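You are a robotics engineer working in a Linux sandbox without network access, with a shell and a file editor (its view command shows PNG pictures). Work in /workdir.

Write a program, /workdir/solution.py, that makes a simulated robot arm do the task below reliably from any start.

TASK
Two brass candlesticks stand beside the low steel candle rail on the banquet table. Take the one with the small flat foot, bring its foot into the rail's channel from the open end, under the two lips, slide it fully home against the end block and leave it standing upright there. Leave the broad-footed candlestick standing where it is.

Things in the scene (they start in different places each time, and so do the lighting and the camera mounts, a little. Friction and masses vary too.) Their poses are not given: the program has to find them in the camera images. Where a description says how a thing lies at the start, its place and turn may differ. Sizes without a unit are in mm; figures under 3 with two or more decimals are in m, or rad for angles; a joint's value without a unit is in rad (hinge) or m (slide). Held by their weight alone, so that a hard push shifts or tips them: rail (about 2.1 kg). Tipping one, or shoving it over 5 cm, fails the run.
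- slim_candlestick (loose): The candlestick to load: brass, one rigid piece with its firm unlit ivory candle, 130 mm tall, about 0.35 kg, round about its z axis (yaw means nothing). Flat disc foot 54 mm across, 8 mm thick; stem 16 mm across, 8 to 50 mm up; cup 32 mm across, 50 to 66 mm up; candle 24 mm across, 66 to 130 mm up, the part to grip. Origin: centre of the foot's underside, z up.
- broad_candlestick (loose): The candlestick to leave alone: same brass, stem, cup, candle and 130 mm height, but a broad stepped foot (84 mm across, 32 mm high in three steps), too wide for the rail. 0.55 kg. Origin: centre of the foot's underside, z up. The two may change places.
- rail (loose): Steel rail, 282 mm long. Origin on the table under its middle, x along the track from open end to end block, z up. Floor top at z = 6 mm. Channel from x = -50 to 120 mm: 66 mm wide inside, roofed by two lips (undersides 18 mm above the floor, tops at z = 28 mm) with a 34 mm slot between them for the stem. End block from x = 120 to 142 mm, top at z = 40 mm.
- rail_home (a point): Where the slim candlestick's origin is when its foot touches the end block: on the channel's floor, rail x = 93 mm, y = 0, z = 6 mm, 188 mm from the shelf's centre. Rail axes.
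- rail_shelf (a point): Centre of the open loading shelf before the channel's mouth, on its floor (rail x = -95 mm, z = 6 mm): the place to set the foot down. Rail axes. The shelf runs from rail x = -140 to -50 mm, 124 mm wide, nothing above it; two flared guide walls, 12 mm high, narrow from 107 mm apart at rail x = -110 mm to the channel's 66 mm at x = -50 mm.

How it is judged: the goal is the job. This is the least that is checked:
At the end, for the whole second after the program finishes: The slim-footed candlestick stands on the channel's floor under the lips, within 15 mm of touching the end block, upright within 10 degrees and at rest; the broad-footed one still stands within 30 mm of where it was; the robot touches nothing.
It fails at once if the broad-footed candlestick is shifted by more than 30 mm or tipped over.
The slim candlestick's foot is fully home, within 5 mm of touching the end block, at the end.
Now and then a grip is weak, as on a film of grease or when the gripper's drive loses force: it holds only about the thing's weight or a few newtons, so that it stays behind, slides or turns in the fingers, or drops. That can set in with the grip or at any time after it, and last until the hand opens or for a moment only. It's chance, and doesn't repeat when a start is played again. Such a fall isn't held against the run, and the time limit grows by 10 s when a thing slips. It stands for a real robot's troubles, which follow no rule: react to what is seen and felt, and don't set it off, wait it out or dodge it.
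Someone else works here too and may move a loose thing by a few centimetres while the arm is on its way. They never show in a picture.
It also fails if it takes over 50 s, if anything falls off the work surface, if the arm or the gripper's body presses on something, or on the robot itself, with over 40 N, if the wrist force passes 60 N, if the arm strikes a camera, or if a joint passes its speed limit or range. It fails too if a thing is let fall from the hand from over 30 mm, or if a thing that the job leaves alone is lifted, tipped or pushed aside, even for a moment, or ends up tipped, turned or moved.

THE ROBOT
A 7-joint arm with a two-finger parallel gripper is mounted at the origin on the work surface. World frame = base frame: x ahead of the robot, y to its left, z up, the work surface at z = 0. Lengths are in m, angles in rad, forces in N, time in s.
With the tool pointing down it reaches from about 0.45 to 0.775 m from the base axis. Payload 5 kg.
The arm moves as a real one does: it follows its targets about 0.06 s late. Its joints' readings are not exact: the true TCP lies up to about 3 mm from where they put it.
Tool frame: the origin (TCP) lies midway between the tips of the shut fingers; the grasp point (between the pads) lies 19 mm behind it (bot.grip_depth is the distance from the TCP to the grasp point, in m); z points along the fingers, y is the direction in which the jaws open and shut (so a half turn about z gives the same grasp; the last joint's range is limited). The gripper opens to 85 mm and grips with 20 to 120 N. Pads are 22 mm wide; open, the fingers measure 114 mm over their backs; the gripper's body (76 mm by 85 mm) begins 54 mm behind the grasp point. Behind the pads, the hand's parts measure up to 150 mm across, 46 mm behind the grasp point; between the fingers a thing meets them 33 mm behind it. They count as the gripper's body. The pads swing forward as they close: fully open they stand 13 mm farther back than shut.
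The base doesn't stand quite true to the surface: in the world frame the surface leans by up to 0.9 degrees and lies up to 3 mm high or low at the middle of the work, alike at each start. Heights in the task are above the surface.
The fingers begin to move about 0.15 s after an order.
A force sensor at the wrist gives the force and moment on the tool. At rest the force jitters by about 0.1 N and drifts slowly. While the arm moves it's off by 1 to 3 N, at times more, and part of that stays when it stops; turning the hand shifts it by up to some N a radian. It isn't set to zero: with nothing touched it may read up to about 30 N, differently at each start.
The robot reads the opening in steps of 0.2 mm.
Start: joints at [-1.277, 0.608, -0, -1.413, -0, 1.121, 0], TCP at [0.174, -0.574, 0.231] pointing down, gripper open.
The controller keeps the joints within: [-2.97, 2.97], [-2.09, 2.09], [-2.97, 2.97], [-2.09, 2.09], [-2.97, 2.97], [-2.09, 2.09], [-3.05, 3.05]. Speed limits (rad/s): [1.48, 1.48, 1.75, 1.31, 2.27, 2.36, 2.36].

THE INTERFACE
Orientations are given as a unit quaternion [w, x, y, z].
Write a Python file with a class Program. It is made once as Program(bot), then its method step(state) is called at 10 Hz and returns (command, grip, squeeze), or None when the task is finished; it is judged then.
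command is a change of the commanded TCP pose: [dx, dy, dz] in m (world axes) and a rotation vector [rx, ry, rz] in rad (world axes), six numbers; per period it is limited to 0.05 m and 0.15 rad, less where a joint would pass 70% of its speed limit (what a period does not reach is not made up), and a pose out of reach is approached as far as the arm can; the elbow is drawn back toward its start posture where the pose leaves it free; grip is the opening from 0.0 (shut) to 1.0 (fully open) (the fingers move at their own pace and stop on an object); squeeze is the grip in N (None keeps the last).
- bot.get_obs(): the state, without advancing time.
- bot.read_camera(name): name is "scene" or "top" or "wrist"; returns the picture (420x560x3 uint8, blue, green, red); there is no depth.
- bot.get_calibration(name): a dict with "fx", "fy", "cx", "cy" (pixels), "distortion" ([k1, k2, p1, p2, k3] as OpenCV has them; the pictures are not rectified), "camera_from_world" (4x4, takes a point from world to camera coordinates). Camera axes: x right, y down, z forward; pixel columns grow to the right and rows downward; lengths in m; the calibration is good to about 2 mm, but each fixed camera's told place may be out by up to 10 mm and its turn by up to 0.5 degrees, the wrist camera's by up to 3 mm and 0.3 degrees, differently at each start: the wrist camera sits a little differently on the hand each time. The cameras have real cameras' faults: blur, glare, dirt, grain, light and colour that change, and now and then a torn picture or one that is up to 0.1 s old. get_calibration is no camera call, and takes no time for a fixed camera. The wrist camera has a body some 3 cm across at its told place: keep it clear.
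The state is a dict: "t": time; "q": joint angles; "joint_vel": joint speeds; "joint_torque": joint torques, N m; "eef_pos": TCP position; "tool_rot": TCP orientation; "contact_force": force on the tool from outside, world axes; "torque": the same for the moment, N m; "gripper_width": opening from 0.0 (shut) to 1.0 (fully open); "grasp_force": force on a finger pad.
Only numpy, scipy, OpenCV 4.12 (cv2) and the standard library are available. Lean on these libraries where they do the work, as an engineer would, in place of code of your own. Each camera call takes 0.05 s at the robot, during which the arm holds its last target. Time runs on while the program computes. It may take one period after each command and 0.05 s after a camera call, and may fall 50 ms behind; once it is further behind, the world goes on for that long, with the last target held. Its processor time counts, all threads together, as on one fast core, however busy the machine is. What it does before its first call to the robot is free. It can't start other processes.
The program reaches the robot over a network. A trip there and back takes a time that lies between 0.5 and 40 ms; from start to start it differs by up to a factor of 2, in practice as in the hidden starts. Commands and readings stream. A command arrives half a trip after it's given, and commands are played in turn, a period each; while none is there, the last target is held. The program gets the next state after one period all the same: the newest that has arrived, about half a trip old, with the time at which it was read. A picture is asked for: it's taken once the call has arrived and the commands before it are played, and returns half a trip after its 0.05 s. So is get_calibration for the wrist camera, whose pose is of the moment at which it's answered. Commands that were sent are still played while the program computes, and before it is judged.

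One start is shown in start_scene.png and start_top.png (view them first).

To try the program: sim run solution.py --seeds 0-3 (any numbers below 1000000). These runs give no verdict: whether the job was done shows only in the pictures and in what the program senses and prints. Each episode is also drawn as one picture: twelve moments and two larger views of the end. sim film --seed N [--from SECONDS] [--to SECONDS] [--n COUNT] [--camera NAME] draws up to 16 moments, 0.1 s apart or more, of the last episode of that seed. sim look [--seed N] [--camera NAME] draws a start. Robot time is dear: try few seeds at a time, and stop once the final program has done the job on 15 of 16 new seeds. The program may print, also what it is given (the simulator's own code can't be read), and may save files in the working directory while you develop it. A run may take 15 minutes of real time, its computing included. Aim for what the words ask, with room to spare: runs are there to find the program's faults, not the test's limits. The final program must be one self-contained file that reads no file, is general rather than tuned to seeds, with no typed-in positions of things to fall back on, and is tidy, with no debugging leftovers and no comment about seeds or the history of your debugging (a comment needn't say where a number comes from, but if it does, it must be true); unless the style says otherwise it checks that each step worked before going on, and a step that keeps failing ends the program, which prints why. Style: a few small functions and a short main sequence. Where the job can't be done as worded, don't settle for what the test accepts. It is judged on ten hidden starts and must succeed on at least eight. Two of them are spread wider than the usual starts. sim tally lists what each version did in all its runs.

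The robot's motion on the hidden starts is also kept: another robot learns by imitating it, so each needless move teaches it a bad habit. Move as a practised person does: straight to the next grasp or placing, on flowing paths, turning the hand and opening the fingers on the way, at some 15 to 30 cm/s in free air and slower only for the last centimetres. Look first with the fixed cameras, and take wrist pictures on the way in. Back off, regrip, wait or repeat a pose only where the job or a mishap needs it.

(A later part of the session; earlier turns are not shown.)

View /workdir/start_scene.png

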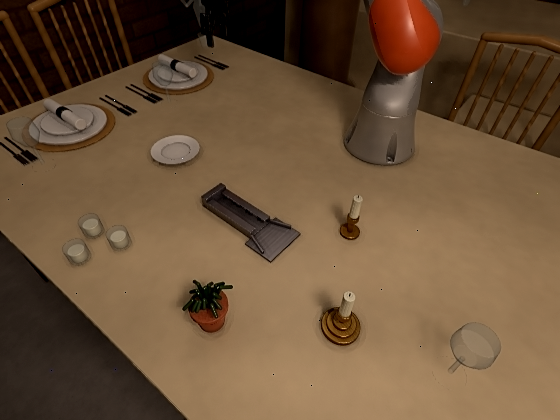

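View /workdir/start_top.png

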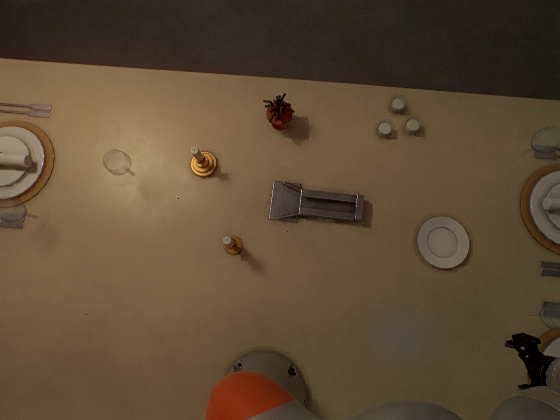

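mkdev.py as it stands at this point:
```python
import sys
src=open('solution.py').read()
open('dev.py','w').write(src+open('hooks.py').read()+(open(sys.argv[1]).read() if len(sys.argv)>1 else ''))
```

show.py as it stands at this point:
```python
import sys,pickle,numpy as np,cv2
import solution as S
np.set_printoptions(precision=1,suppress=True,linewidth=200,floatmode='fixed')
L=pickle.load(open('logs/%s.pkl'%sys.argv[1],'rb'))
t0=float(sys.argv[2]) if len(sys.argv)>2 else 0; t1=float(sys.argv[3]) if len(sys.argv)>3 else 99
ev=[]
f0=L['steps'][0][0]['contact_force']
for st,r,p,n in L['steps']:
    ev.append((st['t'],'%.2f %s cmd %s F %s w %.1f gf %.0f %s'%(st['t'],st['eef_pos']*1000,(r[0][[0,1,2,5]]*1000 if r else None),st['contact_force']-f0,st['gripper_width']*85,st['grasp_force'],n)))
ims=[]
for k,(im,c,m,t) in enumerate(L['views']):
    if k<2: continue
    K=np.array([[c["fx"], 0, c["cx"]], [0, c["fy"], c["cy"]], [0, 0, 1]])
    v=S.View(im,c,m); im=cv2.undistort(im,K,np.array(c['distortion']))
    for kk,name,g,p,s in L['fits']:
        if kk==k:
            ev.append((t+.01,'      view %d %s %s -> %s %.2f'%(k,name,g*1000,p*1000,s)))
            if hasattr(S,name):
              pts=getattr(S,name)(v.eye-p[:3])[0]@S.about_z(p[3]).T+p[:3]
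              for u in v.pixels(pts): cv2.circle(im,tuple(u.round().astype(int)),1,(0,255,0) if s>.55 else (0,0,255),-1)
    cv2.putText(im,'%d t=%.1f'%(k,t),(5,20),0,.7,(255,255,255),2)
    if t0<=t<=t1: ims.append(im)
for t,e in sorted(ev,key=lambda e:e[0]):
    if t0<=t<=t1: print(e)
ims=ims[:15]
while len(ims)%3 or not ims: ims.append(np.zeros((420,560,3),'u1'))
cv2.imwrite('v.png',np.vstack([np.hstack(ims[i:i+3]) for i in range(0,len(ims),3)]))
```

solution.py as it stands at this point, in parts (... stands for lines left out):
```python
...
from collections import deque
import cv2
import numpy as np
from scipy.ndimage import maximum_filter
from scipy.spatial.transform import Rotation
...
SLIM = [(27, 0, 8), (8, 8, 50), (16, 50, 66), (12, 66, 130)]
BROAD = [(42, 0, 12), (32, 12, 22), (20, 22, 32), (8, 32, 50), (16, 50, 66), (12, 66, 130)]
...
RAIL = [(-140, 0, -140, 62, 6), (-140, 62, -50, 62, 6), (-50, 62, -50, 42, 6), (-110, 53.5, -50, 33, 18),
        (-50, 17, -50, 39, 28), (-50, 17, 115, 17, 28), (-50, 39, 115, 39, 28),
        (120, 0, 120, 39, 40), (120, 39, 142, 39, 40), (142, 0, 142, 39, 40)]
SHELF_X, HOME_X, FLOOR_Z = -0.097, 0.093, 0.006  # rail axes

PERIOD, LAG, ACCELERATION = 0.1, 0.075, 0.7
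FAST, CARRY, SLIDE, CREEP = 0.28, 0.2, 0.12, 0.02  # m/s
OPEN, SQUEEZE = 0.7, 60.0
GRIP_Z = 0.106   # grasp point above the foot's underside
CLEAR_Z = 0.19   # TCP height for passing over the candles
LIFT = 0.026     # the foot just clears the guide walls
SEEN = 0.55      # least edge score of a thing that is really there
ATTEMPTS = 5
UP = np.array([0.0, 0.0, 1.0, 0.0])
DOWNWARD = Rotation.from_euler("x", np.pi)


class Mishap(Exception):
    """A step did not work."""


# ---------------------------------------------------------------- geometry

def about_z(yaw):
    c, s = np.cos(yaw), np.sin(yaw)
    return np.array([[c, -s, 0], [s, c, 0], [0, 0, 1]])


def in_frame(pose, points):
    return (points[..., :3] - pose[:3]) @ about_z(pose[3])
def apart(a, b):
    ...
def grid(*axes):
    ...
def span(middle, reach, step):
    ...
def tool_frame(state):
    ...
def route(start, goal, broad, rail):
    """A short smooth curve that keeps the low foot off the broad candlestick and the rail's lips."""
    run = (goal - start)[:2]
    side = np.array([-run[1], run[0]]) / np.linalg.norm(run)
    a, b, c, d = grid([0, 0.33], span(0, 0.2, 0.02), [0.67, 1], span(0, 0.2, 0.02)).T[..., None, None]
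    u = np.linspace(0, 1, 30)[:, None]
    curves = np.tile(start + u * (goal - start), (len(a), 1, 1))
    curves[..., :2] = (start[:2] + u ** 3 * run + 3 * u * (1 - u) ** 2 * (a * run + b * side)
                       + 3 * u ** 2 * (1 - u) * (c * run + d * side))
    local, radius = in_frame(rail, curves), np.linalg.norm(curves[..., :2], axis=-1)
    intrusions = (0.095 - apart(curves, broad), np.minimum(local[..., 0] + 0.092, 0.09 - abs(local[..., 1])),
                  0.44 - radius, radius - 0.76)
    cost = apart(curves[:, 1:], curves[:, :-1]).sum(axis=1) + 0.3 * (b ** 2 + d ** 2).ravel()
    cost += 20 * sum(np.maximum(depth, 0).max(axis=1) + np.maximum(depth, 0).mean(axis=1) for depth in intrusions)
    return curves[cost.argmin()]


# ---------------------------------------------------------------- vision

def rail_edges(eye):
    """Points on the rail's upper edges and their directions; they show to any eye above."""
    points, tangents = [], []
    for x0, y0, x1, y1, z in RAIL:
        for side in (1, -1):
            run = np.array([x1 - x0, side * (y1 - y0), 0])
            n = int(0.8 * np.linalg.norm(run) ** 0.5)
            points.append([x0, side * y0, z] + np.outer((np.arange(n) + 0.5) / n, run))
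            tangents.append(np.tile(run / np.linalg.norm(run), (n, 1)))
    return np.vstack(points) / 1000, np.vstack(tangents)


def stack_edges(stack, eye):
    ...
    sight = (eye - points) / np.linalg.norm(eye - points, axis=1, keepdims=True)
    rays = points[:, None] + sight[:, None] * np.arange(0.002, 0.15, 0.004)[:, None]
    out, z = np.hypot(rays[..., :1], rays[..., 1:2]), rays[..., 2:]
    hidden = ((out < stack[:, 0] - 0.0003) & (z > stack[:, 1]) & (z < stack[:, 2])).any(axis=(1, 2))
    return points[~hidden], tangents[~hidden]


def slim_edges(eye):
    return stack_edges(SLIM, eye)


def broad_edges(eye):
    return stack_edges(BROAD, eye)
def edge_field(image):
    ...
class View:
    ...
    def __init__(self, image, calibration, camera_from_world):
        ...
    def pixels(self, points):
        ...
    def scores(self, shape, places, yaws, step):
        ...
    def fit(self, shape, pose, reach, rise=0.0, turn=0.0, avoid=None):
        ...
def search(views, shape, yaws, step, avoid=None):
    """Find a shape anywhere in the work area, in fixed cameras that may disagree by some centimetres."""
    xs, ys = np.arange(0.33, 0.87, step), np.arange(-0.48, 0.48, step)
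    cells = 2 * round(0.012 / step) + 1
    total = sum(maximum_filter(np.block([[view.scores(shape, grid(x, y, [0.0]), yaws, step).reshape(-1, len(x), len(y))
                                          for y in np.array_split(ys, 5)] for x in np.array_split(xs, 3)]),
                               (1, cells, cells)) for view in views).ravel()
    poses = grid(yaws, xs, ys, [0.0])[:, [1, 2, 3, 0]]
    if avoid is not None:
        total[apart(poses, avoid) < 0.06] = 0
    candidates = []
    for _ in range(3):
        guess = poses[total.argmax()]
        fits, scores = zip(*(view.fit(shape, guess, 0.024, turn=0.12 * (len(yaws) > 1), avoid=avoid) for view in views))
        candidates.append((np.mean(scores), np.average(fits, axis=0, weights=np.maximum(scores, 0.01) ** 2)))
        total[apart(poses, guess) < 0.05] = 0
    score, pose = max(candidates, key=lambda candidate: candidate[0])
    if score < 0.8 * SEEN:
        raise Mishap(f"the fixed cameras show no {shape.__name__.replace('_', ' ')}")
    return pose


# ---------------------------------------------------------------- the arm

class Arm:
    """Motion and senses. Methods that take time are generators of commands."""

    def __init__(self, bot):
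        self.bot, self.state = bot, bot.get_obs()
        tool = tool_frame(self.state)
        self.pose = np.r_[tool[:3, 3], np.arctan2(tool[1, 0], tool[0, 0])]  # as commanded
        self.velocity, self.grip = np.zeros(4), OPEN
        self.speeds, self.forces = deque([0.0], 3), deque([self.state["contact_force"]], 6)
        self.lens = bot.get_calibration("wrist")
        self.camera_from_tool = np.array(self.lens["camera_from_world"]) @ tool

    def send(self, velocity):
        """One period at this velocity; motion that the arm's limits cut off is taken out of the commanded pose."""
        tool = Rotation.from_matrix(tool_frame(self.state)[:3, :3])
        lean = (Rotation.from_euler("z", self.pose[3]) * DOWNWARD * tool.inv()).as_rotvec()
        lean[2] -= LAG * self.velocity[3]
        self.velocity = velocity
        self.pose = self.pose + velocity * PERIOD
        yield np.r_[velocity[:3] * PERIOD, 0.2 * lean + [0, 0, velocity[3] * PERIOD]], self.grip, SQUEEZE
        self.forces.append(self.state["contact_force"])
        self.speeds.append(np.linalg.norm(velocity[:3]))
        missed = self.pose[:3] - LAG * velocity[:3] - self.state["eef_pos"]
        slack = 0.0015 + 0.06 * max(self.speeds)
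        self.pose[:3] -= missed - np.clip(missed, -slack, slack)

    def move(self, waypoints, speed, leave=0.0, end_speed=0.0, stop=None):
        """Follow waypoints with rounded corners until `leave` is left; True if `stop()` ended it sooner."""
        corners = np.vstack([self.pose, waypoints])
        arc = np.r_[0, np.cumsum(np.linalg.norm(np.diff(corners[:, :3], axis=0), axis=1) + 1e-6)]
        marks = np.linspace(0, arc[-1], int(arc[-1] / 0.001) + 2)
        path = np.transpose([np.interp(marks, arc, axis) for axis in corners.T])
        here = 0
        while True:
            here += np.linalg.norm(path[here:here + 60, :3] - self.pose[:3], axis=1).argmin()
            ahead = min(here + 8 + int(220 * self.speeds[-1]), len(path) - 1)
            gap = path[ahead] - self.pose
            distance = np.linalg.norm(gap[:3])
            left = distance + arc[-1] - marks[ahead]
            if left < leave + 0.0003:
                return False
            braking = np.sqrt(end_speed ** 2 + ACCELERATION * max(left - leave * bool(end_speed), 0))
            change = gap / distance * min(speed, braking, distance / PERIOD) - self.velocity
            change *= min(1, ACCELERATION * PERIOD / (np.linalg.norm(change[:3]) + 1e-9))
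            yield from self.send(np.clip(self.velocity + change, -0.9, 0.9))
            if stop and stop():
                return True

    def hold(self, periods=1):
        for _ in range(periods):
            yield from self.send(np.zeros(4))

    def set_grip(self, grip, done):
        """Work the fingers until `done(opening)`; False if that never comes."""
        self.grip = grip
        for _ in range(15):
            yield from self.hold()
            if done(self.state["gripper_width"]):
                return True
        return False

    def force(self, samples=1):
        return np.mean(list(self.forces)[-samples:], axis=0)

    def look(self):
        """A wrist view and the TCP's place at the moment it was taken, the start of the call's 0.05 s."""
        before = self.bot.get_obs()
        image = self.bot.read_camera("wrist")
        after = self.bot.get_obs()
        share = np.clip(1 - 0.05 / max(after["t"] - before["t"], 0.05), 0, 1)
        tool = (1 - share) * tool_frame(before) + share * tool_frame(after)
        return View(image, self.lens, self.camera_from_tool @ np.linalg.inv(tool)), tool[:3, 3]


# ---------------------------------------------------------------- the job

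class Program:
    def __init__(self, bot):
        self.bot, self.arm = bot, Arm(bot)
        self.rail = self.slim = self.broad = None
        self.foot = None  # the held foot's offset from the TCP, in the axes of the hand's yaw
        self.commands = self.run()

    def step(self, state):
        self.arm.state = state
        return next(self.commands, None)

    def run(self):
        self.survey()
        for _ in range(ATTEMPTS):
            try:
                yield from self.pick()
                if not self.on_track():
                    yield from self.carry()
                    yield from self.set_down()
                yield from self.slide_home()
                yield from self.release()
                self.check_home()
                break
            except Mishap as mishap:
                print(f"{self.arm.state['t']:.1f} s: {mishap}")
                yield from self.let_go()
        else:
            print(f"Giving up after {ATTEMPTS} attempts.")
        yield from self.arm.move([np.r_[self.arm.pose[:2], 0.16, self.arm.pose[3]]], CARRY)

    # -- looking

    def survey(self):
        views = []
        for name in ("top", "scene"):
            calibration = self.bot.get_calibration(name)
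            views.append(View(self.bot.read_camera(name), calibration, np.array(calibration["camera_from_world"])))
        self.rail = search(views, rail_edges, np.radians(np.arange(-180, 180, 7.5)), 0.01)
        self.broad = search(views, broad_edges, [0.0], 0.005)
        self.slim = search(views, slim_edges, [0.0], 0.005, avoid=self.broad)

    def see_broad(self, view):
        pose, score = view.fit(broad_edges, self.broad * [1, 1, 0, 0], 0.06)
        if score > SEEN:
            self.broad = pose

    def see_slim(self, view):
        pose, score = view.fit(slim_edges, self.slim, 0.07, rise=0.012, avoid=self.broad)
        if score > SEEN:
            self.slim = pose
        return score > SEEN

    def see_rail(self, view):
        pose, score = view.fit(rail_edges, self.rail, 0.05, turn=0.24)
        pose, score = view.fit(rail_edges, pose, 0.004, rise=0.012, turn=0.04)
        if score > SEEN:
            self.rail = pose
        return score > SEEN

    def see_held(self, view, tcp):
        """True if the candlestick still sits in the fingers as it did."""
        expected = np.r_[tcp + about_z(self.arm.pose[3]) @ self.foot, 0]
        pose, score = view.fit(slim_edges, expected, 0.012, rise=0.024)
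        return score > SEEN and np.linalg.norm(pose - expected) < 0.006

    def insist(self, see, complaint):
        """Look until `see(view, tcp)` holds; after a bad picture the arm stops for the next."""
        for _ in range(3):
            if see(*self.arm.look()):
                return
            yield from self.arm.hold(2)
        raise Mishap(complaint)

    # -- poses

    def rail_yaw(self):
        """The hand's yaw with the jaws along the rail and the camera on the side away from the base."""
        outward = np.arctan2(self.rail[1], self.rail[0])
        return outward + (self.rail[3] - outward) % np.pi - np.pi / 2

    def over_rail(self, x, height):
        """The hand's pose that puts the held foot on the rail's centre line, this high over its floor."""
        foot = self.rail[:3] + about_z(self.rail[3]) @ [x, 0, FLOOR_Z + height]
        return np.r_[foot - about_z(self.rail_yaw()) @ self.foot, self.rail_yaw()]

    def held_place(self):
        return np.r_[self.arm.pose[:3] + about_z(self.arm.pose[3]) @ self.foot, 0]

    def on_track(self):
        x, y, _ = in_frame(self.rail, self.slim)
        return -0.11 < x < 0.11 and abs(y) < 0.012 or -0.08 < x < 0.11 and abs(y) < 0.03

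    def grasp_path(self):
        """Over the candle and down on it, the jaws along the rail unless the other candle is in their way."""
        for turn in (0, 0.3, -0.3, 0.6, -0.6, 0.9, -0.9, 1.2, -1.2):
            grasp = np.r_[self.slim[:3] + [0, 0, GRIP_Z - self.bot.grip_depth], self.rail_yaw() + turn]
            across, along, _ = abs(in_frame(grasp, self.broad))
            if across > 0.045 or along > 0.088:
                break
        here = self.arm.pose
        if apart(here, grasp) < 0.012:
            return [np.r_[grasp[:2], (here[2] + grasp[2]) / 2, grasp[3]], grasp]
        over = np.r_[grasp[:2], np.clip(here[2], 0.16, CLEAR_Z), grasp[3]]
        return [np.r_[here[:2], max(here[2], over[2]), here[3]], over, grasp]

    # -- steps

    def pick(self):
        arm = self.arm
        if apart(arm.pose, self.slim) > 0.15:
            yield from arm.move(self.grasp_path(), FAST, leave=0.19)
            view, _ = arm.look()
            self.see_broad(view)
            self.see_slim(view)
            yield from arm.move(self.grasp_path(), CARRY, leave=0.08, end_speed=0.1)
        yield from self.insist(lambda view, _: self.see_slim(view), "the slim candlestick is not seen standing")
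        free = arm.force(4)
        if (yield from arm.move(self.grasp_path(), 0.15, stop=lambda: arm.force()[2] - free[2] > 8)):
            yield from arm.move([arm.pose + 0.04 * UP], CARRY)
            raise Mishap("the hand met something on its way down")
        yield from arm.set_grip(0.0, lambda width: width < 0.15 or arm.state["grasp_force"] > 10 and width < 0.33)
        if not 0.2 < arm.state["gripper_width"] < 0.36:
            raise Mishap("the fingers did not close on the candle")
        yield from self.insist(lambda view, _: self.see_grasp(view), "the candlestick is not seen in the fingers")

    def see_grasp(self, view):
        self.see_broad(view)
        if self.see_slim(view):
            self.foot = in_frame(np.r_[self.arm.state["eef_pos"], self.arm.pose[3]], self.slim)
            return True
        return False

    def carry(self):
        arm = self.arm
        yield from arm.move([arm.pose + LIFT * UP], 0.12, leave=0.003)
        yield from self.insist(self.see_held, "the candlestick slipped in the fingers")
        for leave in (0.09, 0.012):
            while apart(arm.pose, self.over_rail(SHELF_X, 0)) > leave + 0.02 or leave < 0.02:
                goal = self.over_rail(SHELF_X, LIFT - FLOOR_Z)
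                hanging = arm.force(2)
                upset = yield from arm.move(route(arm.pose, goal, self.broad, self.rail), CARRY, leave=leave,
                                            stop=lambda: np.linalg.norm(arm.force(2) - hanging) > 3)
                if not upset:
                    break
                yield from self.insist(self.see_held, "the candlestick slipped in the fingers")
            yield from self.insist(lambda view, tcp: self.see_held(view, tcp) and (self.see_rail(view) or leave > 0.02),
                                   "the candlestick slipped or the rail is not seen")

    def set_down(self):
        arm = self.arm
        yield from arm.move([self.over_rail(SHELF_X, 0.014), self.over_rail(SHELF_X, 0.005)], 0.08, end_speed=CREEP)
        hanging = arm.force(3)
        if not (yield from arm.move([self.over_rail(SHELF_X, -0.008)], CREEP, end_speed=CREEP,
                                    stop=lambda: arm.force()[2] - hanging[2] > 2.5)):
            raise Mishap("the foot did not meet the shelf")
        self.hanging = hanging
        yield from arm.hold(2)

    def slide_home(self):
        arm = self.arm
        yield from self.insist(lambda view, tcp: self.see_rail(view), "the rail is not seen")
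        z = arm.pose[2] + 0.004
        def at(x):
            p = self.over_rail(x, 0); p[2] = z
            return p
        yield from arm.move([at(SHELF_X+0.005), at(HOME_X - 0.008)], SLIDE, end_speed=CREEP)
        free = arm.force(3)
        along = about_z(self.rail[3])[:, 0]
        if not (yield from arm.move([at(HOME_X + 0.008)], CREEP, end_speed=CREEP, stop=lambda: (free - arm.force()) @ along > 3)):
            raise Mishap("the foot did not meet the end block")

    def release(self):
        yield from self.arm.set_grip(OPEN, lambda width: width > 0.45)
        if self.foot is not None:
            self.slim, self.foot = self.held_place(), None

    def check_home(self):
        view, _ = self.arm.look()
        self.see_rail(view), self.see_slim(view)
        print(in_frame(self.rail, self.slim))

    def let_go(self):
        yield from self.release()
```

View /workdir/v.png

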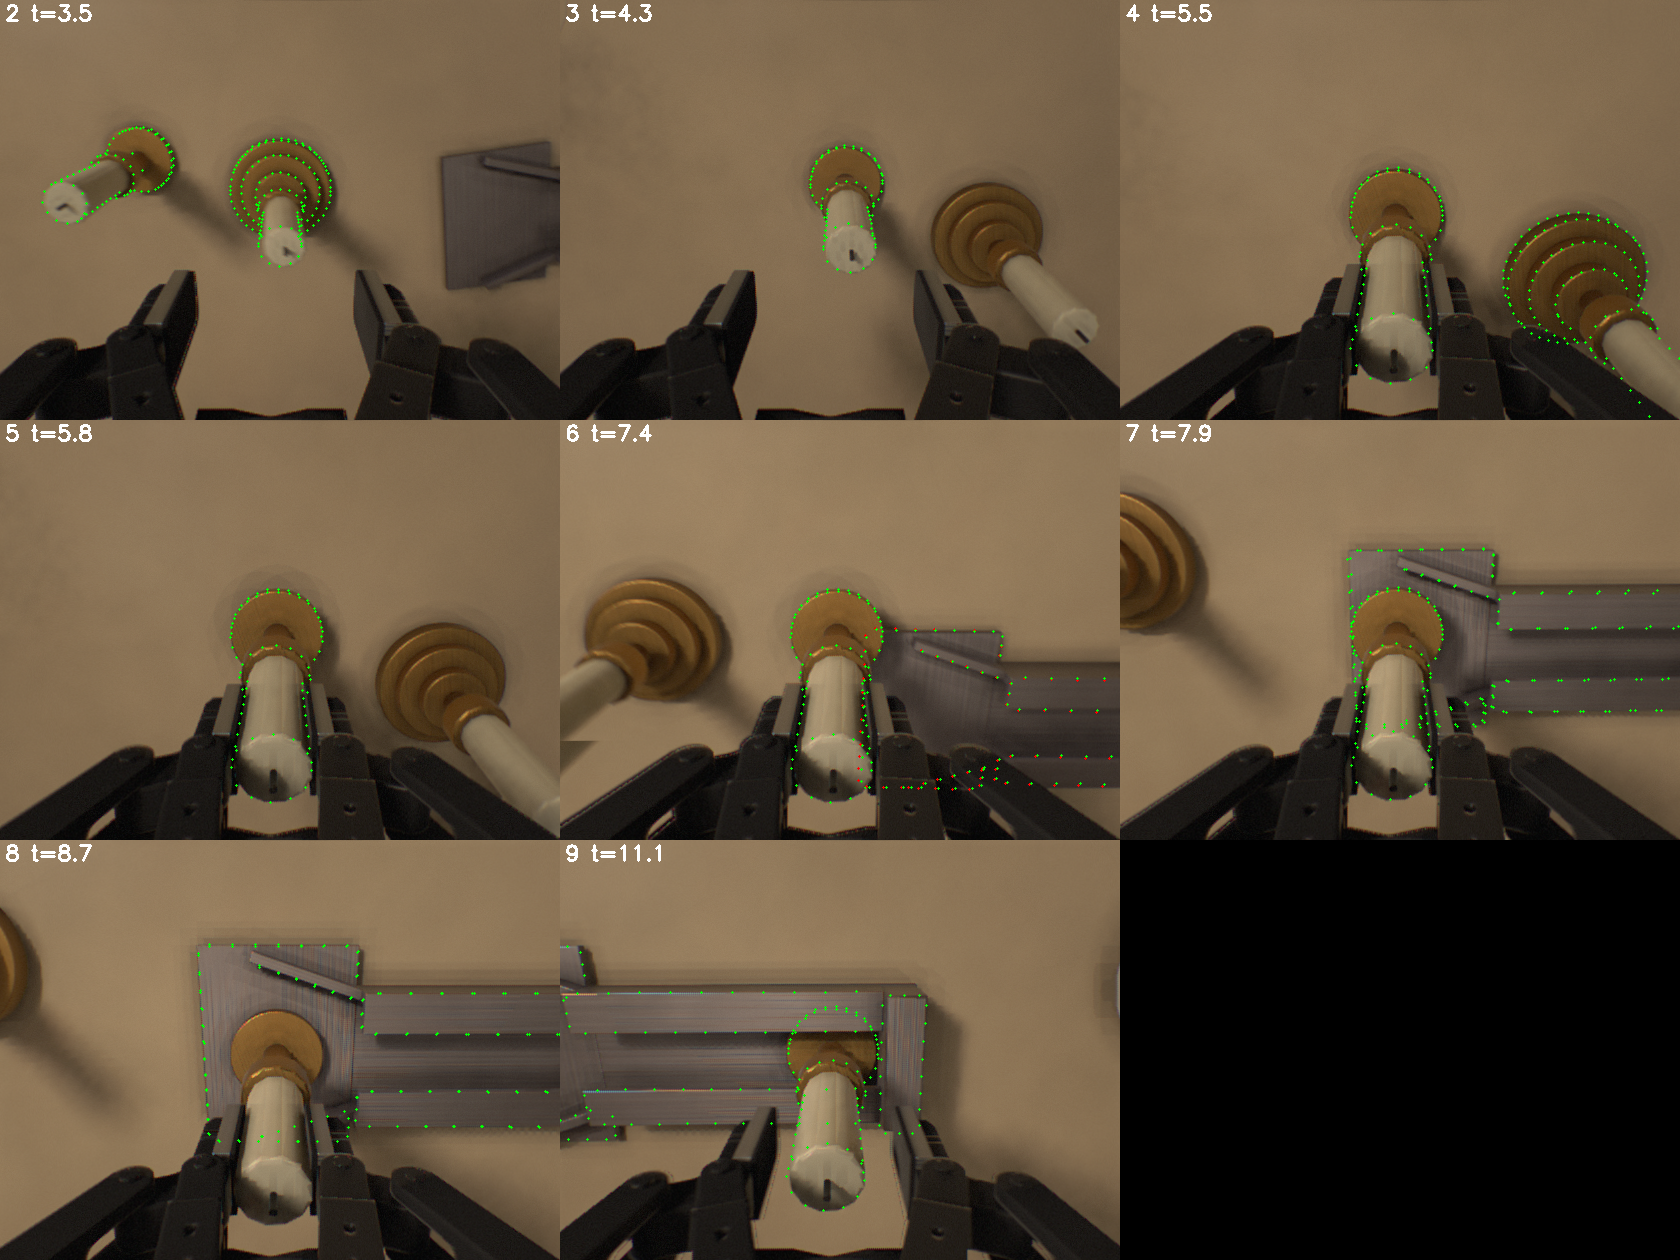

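```bash
cd /workdir; python3 - <<'E'
s=open('solution.py').read()
head=s[:s.index('# ---------------------------------------------------------------- the arm')]
head=head.replace('''SEEN = 0.55      # least edge score of a thing that is really there
ATTEMPTS = 5
''','''WEIGHT = 3.4     # N
SEEN = 0.5       # least edge score of a thing that is really there
ATTEMPTS = 5
METRIC = np.array([1, 1, 1, 0.2])  # along a path, a radian of yaw counts as 0.2 m
''').replace('''    """A step did not work."""
''','''    """A step did not work."""


class Lost(Mishap):
    """A thing is not seen where it should be."""
''').replace("/ np.linalg.norm(run)\n    a, b","/ (np.linalg.norm(run) + 1e-9)\n    a, b")
head=head.replace('''        candidates.append((np.mean(scores), np.average(fits, axis=0, weights=np.maximum(scores, 0.01) ** 2)))
''','''        pose = np.average(fits, axis=0, weights=np.maximum(scores, 0.01) ** 3)
        candidates.append(((np.mean(scores) + max(scores)) / 2, pose))
''').replace('''    if score < 0.8 * SEEN:
        raise Mishap(f"the fixed cameras show no {shape.__name__.replace('_', ' ')}")
''','''    if score < SEEN:
        raise Lost(f"the fixed cameras show no {shape.__name__.replace('_', ' ')}")
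''').replace("GRIP_Z = 0.106 ","GRIP_Z = 0.107 ")
tail='''# ---------------------------------------------------------------- the arm

class Arm:
    """Motion and senses. Methods that take time are generators of commands."""

    def __init__(self, bot):
        self.bot, self.state = bot, bot.get_obs()
        tool = tool_frame(self.state)
        self.pose = np.r_[tool[:3, 3], np.arctan2(tool[1, 0], tool[0, 0])]  # as commanded
        self.velocity, self.grip = np.zeros(4), OPEN
        self.speeds, self.forces = deque([0.0], 3), deque([self.state["contact_force"]], 6)
        self.lens = bot.get_calibration("wrist")
        self.camera_from_tool = np.array(self.lens["camera_from_world"]) @ tool

    def send(self, velocity):
        """One period at this velocity; motion that the arm's limits cut off is taken out of the commanded pose."""
        tool = Rotation.from_matrix(tool_frame(self.state)[:3, :3])
        wanted = Rotation.from_euler("z", self.pose[3] - LAG * self.velocity[3]) * DOWNWARD
        turn = 0.2 * (wanted * tool.inv()).as_rotvec() + [0, 0, velocity[3] * PERIOD]
        self.velocity, self.pose = velocity, self.pose + velocity * PERIOD
        yield np.r_[velocity[:3] * PERIOD, turn], self.grip, SQUEEZE
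        self.forces.append(self.state["contact_force"])
        self.speeds.append(np.linalg.norm(velocity * METRIC))
        missed = self.pose[:3] - LAG * velocity[:3] - self.state["eef_pos"]
        slack = 0.0015 + 0.06 * max(self.speeds)
        self.pose[:3] -= missed - np.clip(missed, -slack, slack)

    def move(self, waypoints, speed, leave=0.0, end_speed=0.0, stop=None, give=None):
        """Follow waypoints with rounded corners until `leave` is left; True if `stop()` ended it sooner.

        Each period the path is shifted by `give()`, which lets the hand yield to what it feels.
        """
        corners = np.vstack([self.pose, waypoints]) * METRIC
        arc = np.r_[0, np.cumsum(np.linalg.norm(np.diff(corners, axis=0), axis=1) + 1e-6)]
        marks = np.linspace(0, arc[-1], int(arc[-1] / 0.001) + 2)
        path = np.transpose([np.interp(marks, arc, axis) for axis in corners.T])
        here, shift = 0, np.zeros(4)
        while True:
            here += np.linalg.norm(path[here:here + 60] - self.pose * METRIC, axis=1).argmin()
            ahead = min(here + 8 + int(220 * self.speeds[-1]), len(path) - 1)
            gap = path[ahead] - self.pose * METRIC
            distance = np.linalg.norm(gap)
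            left = distance + arc[-1] - marks[ahead]
            if left < leave + 0.0005:
                return False
            braking = np.sqrt(end_speed ** 2 + ACCELERATION * (left - leave if end_speed else left))
            velocity = self.velocity - shift / PERIOD
            change = gap / distance * min(speed, braking, distance / PERIOD) - velocity * METRIC
            change *= min(1, ACCELERATION * PERIOD / (np.linalg.norm(change) + 1e-9))
            if give:
                shift = give()
                path += shift
            yield from self.send(velocity + change / METRIC + shift / PERIOD)
            if stop and stop():
                return True

    def rise(self, height):
        yield from self.move([self.pose + max(height - self.pose[2], 0) * UP], CARRY)

    def touch_down(self, height):
        """Creep down, at most to this height; True if something was met."""
        free = np.median(self.forces, axis=0)[2]
        return (yield from self.move([self.pose + min(height - self.pose[2], 0) * UP], CREEP, end_speed=CREEP,
                                     stop=lambda: self.force()[2] - free > 3))

    def hold(self):
        yield from self.send(np.zeros(4))

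    def set_grip(self, grip, done):
        self.grip = grip
        for _ in range(12):
            yield from self.hold()
            if done():
                return

    def opening(self):
        return 0.085 * self.state["gripper_width"]

    def force(self, samples=1):
        return np.mean(list(self.forces)[-samples:], axis=0)

    def look(self):
        """A wrist view and the TCP's place at the moment it was taken, the start of the call's 0.05 s."""
        before = self.bot.get_obs()
        image = self.bot.read_camera("wrist")
        after = self.bot.get_obs()
        share = 1 - 0.05 / max(after["t"] - before["t"], 0.05)
        tool = (1 - share) * tool_frame(before) + share * tool_frame(after)
        return View(image, self.lens, self.camera_from_tool @ np.linalg.inv(tool)), tool[:3, 3]


# ---------------------------------------------------------------- the job

class Program:
    def __init__(self, bot):
        self.bot, self.arm = bot, Arm(bot)
        self.rail = self.slim = self.broad = None
        self.foot = None      # the held foot's offset from the TCP, in axes turned by the hand's yaw
        self.unloaded = None  # the force reading with no weight on the hand
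        self.commands = self.run()

    def step(self, state):
        self.arm.state = state
        return next(self.commands, None)

    def run(self):
        lost = True
        for _ in range(ATTEMPTS):
            try:
                if lost:
                    yield from self.arm.rise(CLEAR_Z)
                    self.survey()
                yield from self.pick()
                if not self.on_track():
                    yield from self.carry()
                    yield from self.set_down()
                yield from self.slide_home()
                yield from self.release()
                yield from self.confirm(self.see_home, Mishap("the candlestick does not stand at the end block"))
                print("The candlestick is home.")
                break
            except Mishap as mishap:
                print(f"At {self.arm.state['t']:.1f} s, {mishap}.")
                lost = isinstance(mishap, Lost)
                yield from self.let_go()
        else:
            print(f"Giving up after {ATTEMPTS} attempts.")
        yield from self.arm.rise(0.15)

    # -- steps

    def survey(self):
        views = []
        for name in ("top", "scene"):
            calibration = self.bot.get_calibration(name)
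            views.append(View(self.bot.read_camera(name), calibration, np.array(calibration["camera_from_world"])))
        self.rail = search(views, rail_edges, np.radians(np.arange(-180, 180, 7.5)), 0.01)
        self.broad = search(views, broad_edges, [0.0], 0.005)
        self.slim = search(views, slim_edges, [0.0], 0.005, avoid=self.broad)

    def pick(self):
        arm = self.arm
        if apart(arm.pose, self.slim) > 0.12:
            yield from arm.move(self.grasp_path(), FAST, leave=0.19)
            self.see_slim(*arm.look())
            yield from arm.move(self.grasp_path(), CARRY, leave=0.072, end_speed=0.1)
        yield from self.confirm(self.see_slim, Lost("the slim candlestick is not seen standing"))
        free = arm.force(4)
        if (yield from arm.move(self.grasp_path(), 0.15, stop=lambda: arm.force()[2] - free[2] > 8)):
            yield from arm.rise(0.16)
            raise Mishap("the hand met something on its way down")
        self.unloaded = None
        yield from arm.set_grip(0.0, lambda: arm.opening() < 0.025 and arm.state["grasp_force"] > 1 or arm.opening() < 0.015)
        self.unloaded = np.median(arm.forces, axis=0)
        if not 0.018 < arm.opening() < 0.03:
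            raise Mishap("the fingers did not close on the candle")
        yield from self.confirm(self.see_slim, Lost("the candlestick is not seen in the fingers"))
        self.foot = in_frame(np.r_[arm.state["eef_pos"], arm.pose[3]], self.slim)

    def carry(self):
        slipped = Mishap("the candlestick slipped in the fingers")
        height = self.arm.pose[2] + LIFT
        yield from self.arm.move([np.r_[self.arm.pose[:2], height, self.arm.pose[3]]], 0.1, leave=0.006, end_speed=0.03)
        yield from self.confirm(self.see_held, slipped)
        for leave in (0.1, 0.01):
            while (yield from self.haul(height, leave)):
                yield from self.confirm(self.see_held, slipped)
            rail_seen = self.see_rail(*(yield from self.confirm(self.see_held, slipped)))
        if not rail_seen:
            yield from self.confirm(self.see_rail, Lost("the rail is not seen"))

    def haul(self, height, leave):
        """Carry toward the shelf; True if the load changed on the way."""
        arm = self.arm
        start, goal = (np.r_[pose[:2], height, pose[3]] for pose in (arm.pose, self.over_rail(SHELF_X)))
        load = np.median(list(arm.forces)[-3:], axis=0)
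        changed = yield from arm.move(route(start, goal, self.broad, self.rail)[1:], CARRY, leave=leave,
                                      stop=lambda: np.linalg.norm(arm.force(2) - load) > 2.8)
        if np.linalg.norm((arm.force(2) - self.unloaded)[:2]) > 8:
            raise Mishap("the candlestick ran into something")
        return changed

    def set_down(self):
        arm = self.arm
        shelf = self.over_rail(SHELF_X)
        yield from arm.move([shelf + 0.016 * UP, shelf + 0.006 * UP], 0.08, end_speed=CREEP)
        self.unloaded = np.median(arm.forces, axis=0) + WEIGHT * UP[:3]
        if not (yield from arm.touch_down(shelf[2] - 0.01)):
            raise Mishap("the foot was not felt to meet the shelf")
        yield from arm.send(0.015 * UP)

    def slide_home(self):
        """Slide along the floor, the foot bearing its own weight, until the end block is felt."""
        arm = self.arm
        yield from self.confirm(self.see_rail, Lost("the rail is not seen"))
        x, _, height = in_frame(self.rail, self.held_foot()) - [0, 0, FLOOR_Z]
        if height > 0.009:
            raise Mishap("the foot stands too high to pass under the lips")
        along = about_z(self.rail[3])[:, 0]

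        def level(x):
            return self.over_rail(x) * [1, 1, 0, 1] + arm.pose[2] * UP

        def give():
            return UP * np.clip(0.0001 * (arm.force()[2] - self.unloaded[2]), -0.0004, 0.0006)

        if x < HOME_X - 0.012:
            if (yield from arm.move([level(min(x + 0.012, HOME_X - 0.006)), level(HOME_X - 0.006)], SLIDE, end_speed=CREEP,
                                    give=give, stop=lambda: np.linalg.norm((arm.force() - self.unloaded)[:2]) > 9)):
                raise Mishap("the foot stuck on its way along the rail")
        free = arm.force(3)
        yield from arm.move([level(HOME_X + 0.005)], CREEP, end_speed=CREEP, give=give,
                            stop=lambda: (free - arm.force()) @ along > 2.5)

    def release(self):
        if self.foot is not None:
            self.slim, self.foot = self.held_foot(), None
            self.slim[2] = np.clip(self.slim[2], -0.005, 0.01)
        yield from self.arm.set_grip(OPEN, lambda: self.arm.opening() > 0.038)

    def let_go(self):
        """After a mishap: stand the candlestick down if it is still held, and open the hand."""
        arm = self.arm
        yield from arm.hold()
        if arm.opening() < 0.018:
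            yield from arm.rise(0.16)
        elif self.foot is not None and arm.force()[2] - self.unloaded[2] < -1:
            yield from arm.touch_down(-self.foot[2] - 0.006)
        yield from self.release()

    # -- looking through the wrist camera

    def confirm(self, see, mishap):
        """Look until `see(view, tcp)` holds and return that look; the arm stops if a second picture fails too."""
        for tries in range(4):
            look = self.arm.look()
            if see(*look):
                return look
            if tries:
                yield from self.arm.hold()
        raise mishap

    def see_slim(self, view, tcp):
        pose, score = view.fit(broad_edges, self.broad, 0.04)
        if score > SEEN:
            self.broad = pose
        pose, score = view.fit(slim_edges, self.slim, 0.07, rise=0.012, avoid=self.broad)
        if score > SEEN:
            self.slim = pose
        return score > SEEN

    def see_held(self, view, tcp):
        """True if the candlestick still sits in the fingers as it did."""
        expected = np.r_[tcp + about_z(self.arm.pose[3]) @ self.foot, 0]
        pose, score = view.fit(slim_edges, expected, 0.012, rise=0.024)
        return score > SEEN and np.linalg.norm(pose - expected) < 0.006

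    def see_rail(self, view, tcp):
        pose, _ = view.fit(rail_edges, self.rail, 0.056, turn=0.24)
        pose, score = view.fit(rail_edges, pose, 0.004, rise=0.012, turn=0.04)
        if score > SEEN:
            self.rail = pose
        return score > SEEN

    def see_home(self, view, tcp):
        if not (self.see_rail(view, tcp) and self.see_slim(view, tcp)):
            return False
        x, y, z = in_frame(self.rail, self.slim)
        return abs(x - HOME_X) < 0.003 and abs(y) < 0.009 and abs(z - FLOOR_Z) < 0.01

    # -- poses

    def rail_yaw(self):
        """The hand's yaw with the jaws along the rail and the camera on the side away from the base."""
        outward = np.arctan2(self.rail[1], self.rail[0])
        return outward + (self.rail[3] - outward) % np.pi - np.pi / 2

    def over_rail(self, x):
        """The hand's pose that stands the held foot on the rail's floor, on its centre line."""
        foot = self.rail[:3] + about_z(self.rail[3]) @ [x, 0, FLOOR_Z]
        return np.r_[foot - about_z(self.rail_yaw()) @ self.foot, self.rail_yaw()]

    def held_foot(self):
        return np.r_[self.arm.pose[:3] + about_z(self.arm.pose[3]) @ self.foot, 0]

    def on_track(self):
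        """True if the slim candlestick stands between the guide walls or in the channel."""
        x, y, _ = in_frame(self.rail, self.slim)
        return -0.11 < x < 0.11 and abs(y) < 0.02

    def grasp_path(self):
        """Over the candle and down on it, the jaws along the rail unless the other candle is in their way."""
        z = max(self.slim[2], -0.004) + GRIP_Z - self.bot.grip_depth
        for turn in (0, 0.3, -0.3, 0.6, -0.6, 0.9, -0.9, 1.2, -1.2):
            grasp = np.r_[self.slim[:2], z, self.rail_yaw() + turn]
            across, along, _ = abs(in_frame(grasp, self.broad))
            if across > 0.045 or along > 0.088:
                break
        here = self.arm.pose
        if apart(here, grasp) < 0.014:
            return [grasp + 0.6 * (here[2] - z) * UP, grasp]
        over = np.r_[grasp[:2], np.clip(here[2], 0.17, CLEAR_Z), grasp[3]]
        return [here + max(over[2] - here[2], 0) * UP, over, grasp]
'''
tail=tail.replace("        self.unloaded = None\n        yield from arm.set_grip","        yield from arm.set_grip")
open('solution.py','w').write(head+tail)
E
cat > summ.py <<'E'
import sys,pickle,numpy as np
import solution as S
for a in sys.argv[1:]:
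    L=pickle.load(open('logs/%s.pkl'%a,'rb'))
    last={}
    for k,n,g,p,s in L['fits']:
        if k>=2: last[k,n]=(p,s)
    K=max(k for k,n in last)
    txt=' '.join('%d%s%.2f'%(k,n[0],s) for (k,n),(p,s) in last.items())
    try: e=(S.in_frame(last[K,'rail_edges'][0],last[K,'slim_edges'][0])*1000).round(1)
    except Exception: e=None
    print(a,'end',e,txt)
E
python3 mkdev.py; sim run dev.py --seeds 0-2; python3 summ.py 1 2 3; python3 show.py 2 3.5
```

```text
seed 0: ran (13.35 s, 0.65 s of it while the program computed)
  peaks (forces smoothed over 0.04 s; joint_speed as a share of its limit): {'wrist_N': 54.11, 'joint_speed': 0.46}
  printed:
    The candlestick is home.
    log 1
seed 1: stopped at 8.72 s: the force at the wrist passed 60 N (8.72 s, 0.53 s of it while the program computed)
  peaks (forces smoothed over 0.04 s; joint_speed as a share of its limit): {'wrist_N': 61.81, 'joint_speed': 0.49}
seed 2: ran (13.18 s, 0.59 s of it while the program computed)
  peaks (forces smoothed over 0.04 s; joint_speed as a share of its limit): {'wrist_N': 45.09, 'joint_speed': 0.49}; upsets: ['slim_candlestick was moved 19 mm at 3.8 s']
  printed:
    The candlestick is home.
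    log 2
seed 0 drawn, picture: /workdir/pics/film_17_0.png
seed 1 drawn, picture: /workdir/pics/film_17_1.png
seed 2 drawn, picture: /workdir/pics/film_17_2.png
3 run
1 end [95.9  1.4  1.6] 2b0.82 2s0.97 3b0.96 3s0.99 4b0.31 4s0.94 5s1.07 6s0.95 6r1.04 7s0.95 7r0.83 8r0.99 9r0.88 9b0.00 9s0.52
2 end [95.3  1.1  5.1] 2b0.58 2s0.99 3b0.86 3s1.02 4b0.27 4s1.02 5s1.12 6s1.06 6r0.66 7s1.09 7r0.98 8r0.93 9r0.88 9b0.00 9s0.65
3.52 [484.5  87.9 194.1] cmd [ 7.9 19.1 -3.2 25.1] F [1.2 0.9 0.9] w 59.5 gf 0 pick/move
3.68 [494.7 110.6 191.9] cmd [ 6.5 17.0 -7.1 22.5] F [-1.1 -4.3  1.1] w 59.5 gf 0 pick/move
3.78 [502.1 128.9 187.5] cmd [  4.8  12.5 -12.1  16.8] F [-0.7  1.2  1.2] w 59.5 gf 0 pick/move
3.88 [507.9 144.4 178.6] cmd [  2.4   6.3 -13.3   8.6] F [-0.2  1.2  1.4] w 59.5 gf 0 pick/move
3.98 [511.7 154.7 165.9] cmd [  0.2   0.4 -10.6   1.0] F [ 1.1  1.6 -0.1] w 59.5 gf 0 pick/move
      view 3 broad_edges [421.2 227.5   0.0   0.0] -> [421.2 228.0   0.0   0.0] 0.86
      view 3 slim_edges [513.1 158.4 -10.5   0.0] -> [530.6 146.4  -4.5   0.0] 1.02
4.08 [513.0 158.8 153.5] cmd [ 1.2 -0.5 -3.7  0.9] F [ 0.6 -0.0 -0.3] w 59.5 gf 0 pick/move
4.25 [513.6 158.7 145.4] cmd [ 0.4 -0.2  3.2  0.6] F [0.1 0.2 0.7] w 59.5 gf 0 pick/move
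4.35 [514.4 158.3 144.3] cmd [-0.7  0.3 10.1  0.2] F [ 0.1  0.0 -0.9] w 59.5 gf 0 pick/move
4.45 [514.4 158.2 150.0] cmd [ 5.0 -3.8  9.9 -0.0] F [ 0.3  0.8 -0.9] w 59.5 gf 0 pick/move
4.55 [515.9 157.1 160.1] cmd [ 6.1 -4.6  3.1 -0.1] F [-0.7  0.9 -0.1] w 59.5 gf 0 pick/move
4.65 [521.5 153.2 167.7] cmd [ 5.3 -3.9 -3.9 -0.1] F [ 0.0 -0.4  1.3] w 59.5 gf 0 pick/move
4.75 [527.4 148.8 168.2] cmd [ 2.5 -1.7 -9.9  0.1] F [0.4 0.1 0.8] w 59.5 gf 0 pick/move
4.85 [531.7 145.7 162.0] cmd [ -1.2   0.9 -14.9   0.3] F [0.6 0.2 0.4] w 59.5 gf 0 pick/move
4.95 [532.7 144.9 150.2] cmd [ -0.4   0.3 -15.0   0.2] F [ 0.5 -0.3  0.1] w 59.5 gf 0 pick/move
5.05 [531.7 145.7 135.2] cmd [ -0.3   0.2 -15.0   0.1] F [-0.9  0.1 -0.3] w 59.5 gf 0 pick/move
5.15 [531.3 146.0 120.1] cmd [ -0.2   0.2 -13.6   0.1] F [-0.5 -0.7 -0.2] w 59.5 gf 0 pick/move
5.25 [531.0 146.2 105.7] cmd [-0.2  0.1 -9.5  0.0] F [ 0.5  0.4 -0.1] w 59.5 gf 0 pick/move
5.35 [530.7 146.3  93.6] cmd [-0.1  0.0 -3.4  0.0] F [-0.4  0.2 -0.5] w 59.5 gf 0 pick/move
5.45 [530.4 146.4  86.3] cmd [0.0 0.0 0.0 0.0] F [-0.2 -0.1 -0.8] w 59.5 gf 0 pick/set_grip/hold
5.55 [530.4 146.4  84.2] cmd [0.0 0.0 0.0 0.0] F [-0.3 -0.1 -0.4] w 59.5 gf 0 pick/set_grip/hold
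5.65 [530.6 146.4  84.3] cmd [0.0 0.0 0.0 0.0] F [-0.1  0.2 -0.2] w 56.0 gf 0 pick/set_grip/hold
5.75 [530.6 146.4  84.3] cmd [0.0 0.0 0.0 0.0] F [-0.2 -0.2  0.1] w 41.3 gf 0 pick/set_grip/hold
5.85 [530.6 146.4  84.3] cmd [0.0 0.0 0.0 0.0] F [-0.2 -0.2  0.1] w 26.4 gf 0 pick/set_grip/hold
      view 4 broad_edges [421.2 228.0   0.0   0.0] -> [462.7 185.5   0.0   0.0] 0.27
      view 4 slim_edges [530.6 146.4  -4.5   0.0] -> [530.6 146.4  -3.0   0.0] 1.02
5.95 [530.8 146.6  84.5] cmd [ 0.0  0.0  7.0 -0.0] F [-1.5  0.9  8.1] w 22.7 gf 58 carry/move
6.12 [530.3 146.4  86.8] cmd [ 0.0  0.0 10.0 -0.0] F [-0.5 -0.1 -5.5] w 22.5 gf 59 carry/move
6.22 [530.3 146.4  94.8] cmd [0.0 0.0 5.5 0.0] F [ 0.3 -0.2 -4.7] w 22.5 gf 59 carry/move
      view 5 slim_edges [530.4 146.3  16.5   0.0] -> [530.4 145.8  16.5   0.0] 1.12
6.32 [530.6 146.4 103.3] cmd [ 4.1 -5.6  4.7  0.0] F [ 0.3 -0.2 -3.5] w 22.5 gf 59 carry/haul/move
6.48 [531.8 144.5 108.4] cmd [  8.0 -10.8   1.9  -0.1] F [-0.8  1.5 -4.7] w 22.5 gf 59 carry/haul/move
6.58 [537.5 137.1 112.1] cmd [ 11.6 -15.7  -1.5  -0.1] F [ 0.1  0.7 -4.2] w 22.5 gf 59 carry/haul/move
6.68 [546.9 124.5 112.8] cmd [ 11.9 -16.1  -0.6  -0.1] F [-0.6  1.2 -4.9] w 22.5 gf 59 carry/haul/move
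6.78 [558.6 108.4 111.6] cmd [ 11.9 -16.1  -0.4   0.0] F [ 0.6  0.3 -4.8] w 22.5 gf 59 carry/haul/move
6.88 [570.5  92.3 111.0] cmd [ 11.9 -16.1  -0.2   0.1] F [ 0.9 -0.1 -3.0] w 22.5 gf 59 carry/haul/move
6.98 [582.4  76.2 110.7] cmd [ 11.9 -16.1  -0.1   0.1] F [ 0.6 -0.4 -3.3] w 22.5 gf 59 carry/haul/move
      view 6 slim_edges [595.7  57.6  22.9   0.0] -> [595.7  57.1  24.4   0.0] 1.06
      view 6 rail_edges [  625.5  -116.2     0.0 -1893.4] -> [  620.5  -119.7     0.0 -1908.4] 0.60
      view 6 rail_edges [  620.5  -119.7     0.0 -1908.4] -> [  619.0  -122.2    -7.5 -1898.4] 0.66
7.08 [594.2  60.1 110.5] cmd [ 10.4 -17.1  -0.1  -1.0] F [-0.1  0.4 -3.8] w 22.5 gf 59 carry/haul/move
7.31 [605.4  44.3 110.3] cmd [ 10.4 -17.1  -0.1  -1.1] F [-1.5  3.4 -3.6] w 22.5 gf 59 carry/haul/move
7.41 [615.9  26.7 110.3] cmd [ 10.1 -16.6  -0.0  -1.0] F [-0.1 -1.0 -4.2] w 22.5 gf 59 carry/haul/move
7.51 [626.2   9.6 110.2] cmd [  8.0 -13.3  -0.0  -0.8] F [ 1.0 -0.2 -4.8] w 22.5 gf 59 carry/haul/move
7.61 [635.5  -5.9 110.2] cmd [ 6.0 -9.8 -0.0 -0.6] F [ 0.7 -0.9 -2.9] w 22.5 gf 59 carry/haul/move
      view 7 slim_edges [643.4 -19.5  22.6   0.0] -> [643.4 -20.0  22.6   0.0] 1.09
      view 7 rail_edges [  619.0  -122.2    -7.5 -1898.4] -> [  619.5  -120.7    -7.5 -1903.4] 0.86
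      view 7 rail_edges [  619.5  -120.7    -7.5 -1903.4] -> [  621.0  -119.7    -3.0 -1908.4] 0.98
7.71 [642.7 -17.9 110.1] cmd [ 4.3 -4.8 -4.5 -3.5] F [ 0.2 -0.8 -4.8] w 22.5 gf 59 set_down/move
7.88 [648.1 -25.7 108.6] cmd [ 2.0  0.5 -7.6 -5.5] F [-0.9  0.7 -3.2] w 22.5 gf 59 set_down/move
7.97 [651.6 -28.6 102.9] cmd [ 0.4  0.1 -1.6 -1.0] F [-0.0 -1.2 -3.1] w 22.5 gf 59 set_down/move
8.07 [652.7 -28.1  97.2] cmd [ 0.0  0.0 -2.0 -0.0] F [-0.4  0.7 -4.3] w 22.5 gf 59 set_down/touch_down/move
8.18 [653.1 -28.0  95.5] cmd [ 0.0  0.0 -2.0 -0.1] F [-0.1 -0.1 -3.7] w 22.5 gf 59 set_down/touch_down/move
8.28 [653.1 -28.0  93.6] cmd [ 0.0  0.0 -2.0 -0.1] F [-0.4 -0.1 -3.9] w 22.5 gf 59 set_down/touch_down/move
8.38 [653.1 -28.0  91.6] cmd [ 0.0  0.0 -2.0 -0.0] F [-0.3  0.1 -4.1] w 22.5 gf 59 set_down/touch_down/move
8.47 [653.1 -28.0  89.6] cmd [ 0.0  0.0 -2.0 -0.0] F [ 0.8 -0.4 -3.7] w 22.5 gf 59 set_down/touch_down/move
8.57 [653.6 -28.2  88.5] cmd [0.0 0.0 1.5 0.0] F [-6.9 -2.5 38.4] w 22.5 gf 64 set_down
      view 8 rail_edges [  621.0  -119.7    -3.0 -1908.4] -> [  620.0  -119.7    -3.0 -1893.4] 0.92
      view 8 rail_edges [  620.0  -119.7    -3.0 -1893.4] -> [  620.5  -119.7    -1.5 -1898.4] 0.93
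8.68 [654.0 -28.3  88.6] cmd [-3.0 -6.2  1.2  5.7] F [-4.9 -1.5 28.0] w 22.5 gf 63 slide_home/move
8.84 [652.5 -30.0  88.8] cmd [ -4.2 -11.2  -0.2   2.0] F [0.6 2.0 0.8] w 22.5 gf 60 slide_home/move
8.94 [648.7 -38.1  89.0] cmd [ -4.0 -11.3  -0.5   0.6] F [-0.0  1.2 -4.4] w 22.5 gf 59 slide_home/move
9.04 [644.6 -49.6  88.7] cmd [ -3.9 -11.3  -0.2   0.5] F [-0.2  0.3 -1.5] w 22.5 gf 59 slide_home/move
9.14 [640.8 -61.0  88.5] cmd [ -3.9 -11.3  -0.0   0.3] F [ 0.8 -0.3 -0.0] w 22.5 gf 60 slide_home/move
9.24 [636.8 -72.3  88.4] cmd [ -3.9 -11.4  -0.2   0.2] F [ 0.7  1.1 -1.8] w 22.5 gf 60 slide_home/move
9.34 [632.9 -83.7  88.2] cmd [ -3.9 -11.4  -0.1   0.2] F [ 0.8  1.1 -1.0] w 22.5 gf 59 slide_home/move
9.44 [629.0 -95.0  88.1] cmd [ -3.9 -11.4  -0.2   0.1] F [ 1.1  0.3 -2.0] w 22.5 gf 59 slide_home/move
9.54 [ 625.1 -106.4   88.0] cmd [ -3.9 -11.4  -0.3   0.1] F [ 0.4 -0.1 -3.0] w 22.5 gf 59 slide_home/move
9.64 [ 621.2 -117.7   87.8] cmd [ -3.9 -11.4  -0.0   0.1] F [ 1.2 -0.5 -0.7] w 22.5 gf 59 slide_home/move
9.74 [ 617.5 -129.1   87.7] cmd [ -3.9 -11.4  -0.1   0.0] F [ 1.0  0.4 -1.2] w 22.5 gf 59 slide_home/move
9.84 [ 613.5 -140.5   87.5] cmd [ -3.9 -11.4  -0.2   0.0] F [ 0.3  0.3 -2.1] w 22.5 gf 59 slide_home/move
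9.94 [ 609.6 -151.8   87.4] cmd [ -3.9 -11.4  -0.2   0.0] F [ 0.0 -0.2 -2.5] w 22.5 gf 59 slide_home/move
10.04 [ 605.8 -163.2   87.2] cmd [ -3.9 -11.4  -0.0   0.0] F [ 0.1  1.2 -0.4] w 22.5 gf 59 slide_home/move
10.14 [ 601.9 -174.5   87.1] cmd [ -3.9 -11.4  -0.2   0.0] F [ 0.2  0.5 -2.7] w 22.5 gf 59 slide_home/move
10.24 [ 598.0 -185.9   86.9] cmd [-2.7 -7.9 -0.2  0.0] F [-0.4 -0.7 -2.1] w 22.5 gf 59 slide_home/move
10.34 [ 594.6 -196.1   86.8] cmd [-0.4 -1.3 -0.0  0.1] F [-0.0  0.2 -0.7] w 22.5 gf 59 slide_home/move
10.44 [ 592.7 -201.7   86.7] cmd [-0.6 -1.9 -0.0  0.1] F [ 0.1 -0.6 -0.4] w 22.5 gf 59 slide_home/move
10.54 [ 592.3 -202.9   86.7] cmd [-0.6 -1.9 -0.1 -0.0] F [ 0.3  0.8 -0.9] w 22.5 gf 59 slide_home/move
10.64 [ 591.6 -204.8   86.7] cmd [-0.6 -1.9 -0.0 -0.0] F [ 0.6  0.8 -0.8] w 22.5 gf 59 slide_home/move
10.74 [ 591.0 -206.7   86.6] cmd [-0.6 -1.9  0.0 -0.0] F [ 0.6  1.0 -0.3] w 22.5 gf 59 slide_home/move
10.84 [ 590.4 -208.5   86.6] cmd [ 0.0  0.0  0.0 -0.0] F [ 1.4  3.3 -3.0] w 22.5 gf 60 release/set_grip/hold
10.94 [ 590.0 -209.5   86.5] cmd [ 0.0  0.0  0.0 -0.0] F [ 1.2  3.3 -2.2] w 22.5 gf 60 release/set_grip/hold
11.04 [ 590.0 -209.5   86.5] cmd [ 0.0  0.0  0.0 -0.1] F [ 0.1 -0.2  0.0] w 26.1 gf 0 release/set_grip/hold
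      view 9 rail_edges [  620.5  -119.7    -1.5 -1898.4] -> [  619.5  -121.7    -1.5 -1893.4] 0.69
      view 9 rail_edges [  619.5  -121.7    -1.5 -1893.4] -> [  619.0  -119.2    -6.0 -1893.4] 0.88
      view 9 broad_edges [421.2 228.0   0.0   0.0] -> [374.7 181.5   0.0   0.0] 0.00
      view 9 slim_edges [ 589.8 -210.0   -0.9    0.0] -> [ 589.8 -210.0   -0.9    0.0] 0.65
11.14 [ 590.0 -209.8   86.6] cmd [0.0 0.0 7.0 0.0] F [ 0.3 -0.1 -0.2] w 40.7 gf 0 rise/move
11.37 [ 589.8 -209.7   89.1] cmd [ 0.0  0.0 14.0  0.0] F [-0.3 -0.5 -1.3] w 59.5 gf 0 rise/move
11.47 [ 589.7 -209.7   98.6] cmd [ 0.0  0.0 17.2  0.0] F [ 0.4 -0.2 -1.0] w 59.5 gf 0 rise/move
11.57 [ 589.9 -209.8  113.9] cmd [ 0.0  0.0 13.3  0.0] F [ 0.2 -0.1 -0.9] w 59.5 gf 0 rise/move
11.67 [ 590.1 -209.8  129.9] cmd [0.0 0.0 9.1 0.0] F [ 0.3  0.0 -0.3] w 59.5 gf 0 rise/move
11.77 [ 590.1 -209.9  141.7] cmd [0.0 0.0 2.8 0.0] F [0.2 0.3 1.1] w 59.5 gf 0 rise/move
11.87 [ 590.1 -209.9  148.5] cmd None F [ 0.4 -0.2  0.8] w 59.5 gf 0 
Traceback (most recent call last):
  File "/workdir/summ.py", line 4, in <module>
    L=pickle.load(open('logs/%s.pkl'%a,'rb'))
                  ~~~~^^^^^^^^^^^^^^^^^^^^^^
FileNotFoundError: [Errno 2] No such file or directory: 'logs/3.pkl'
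```

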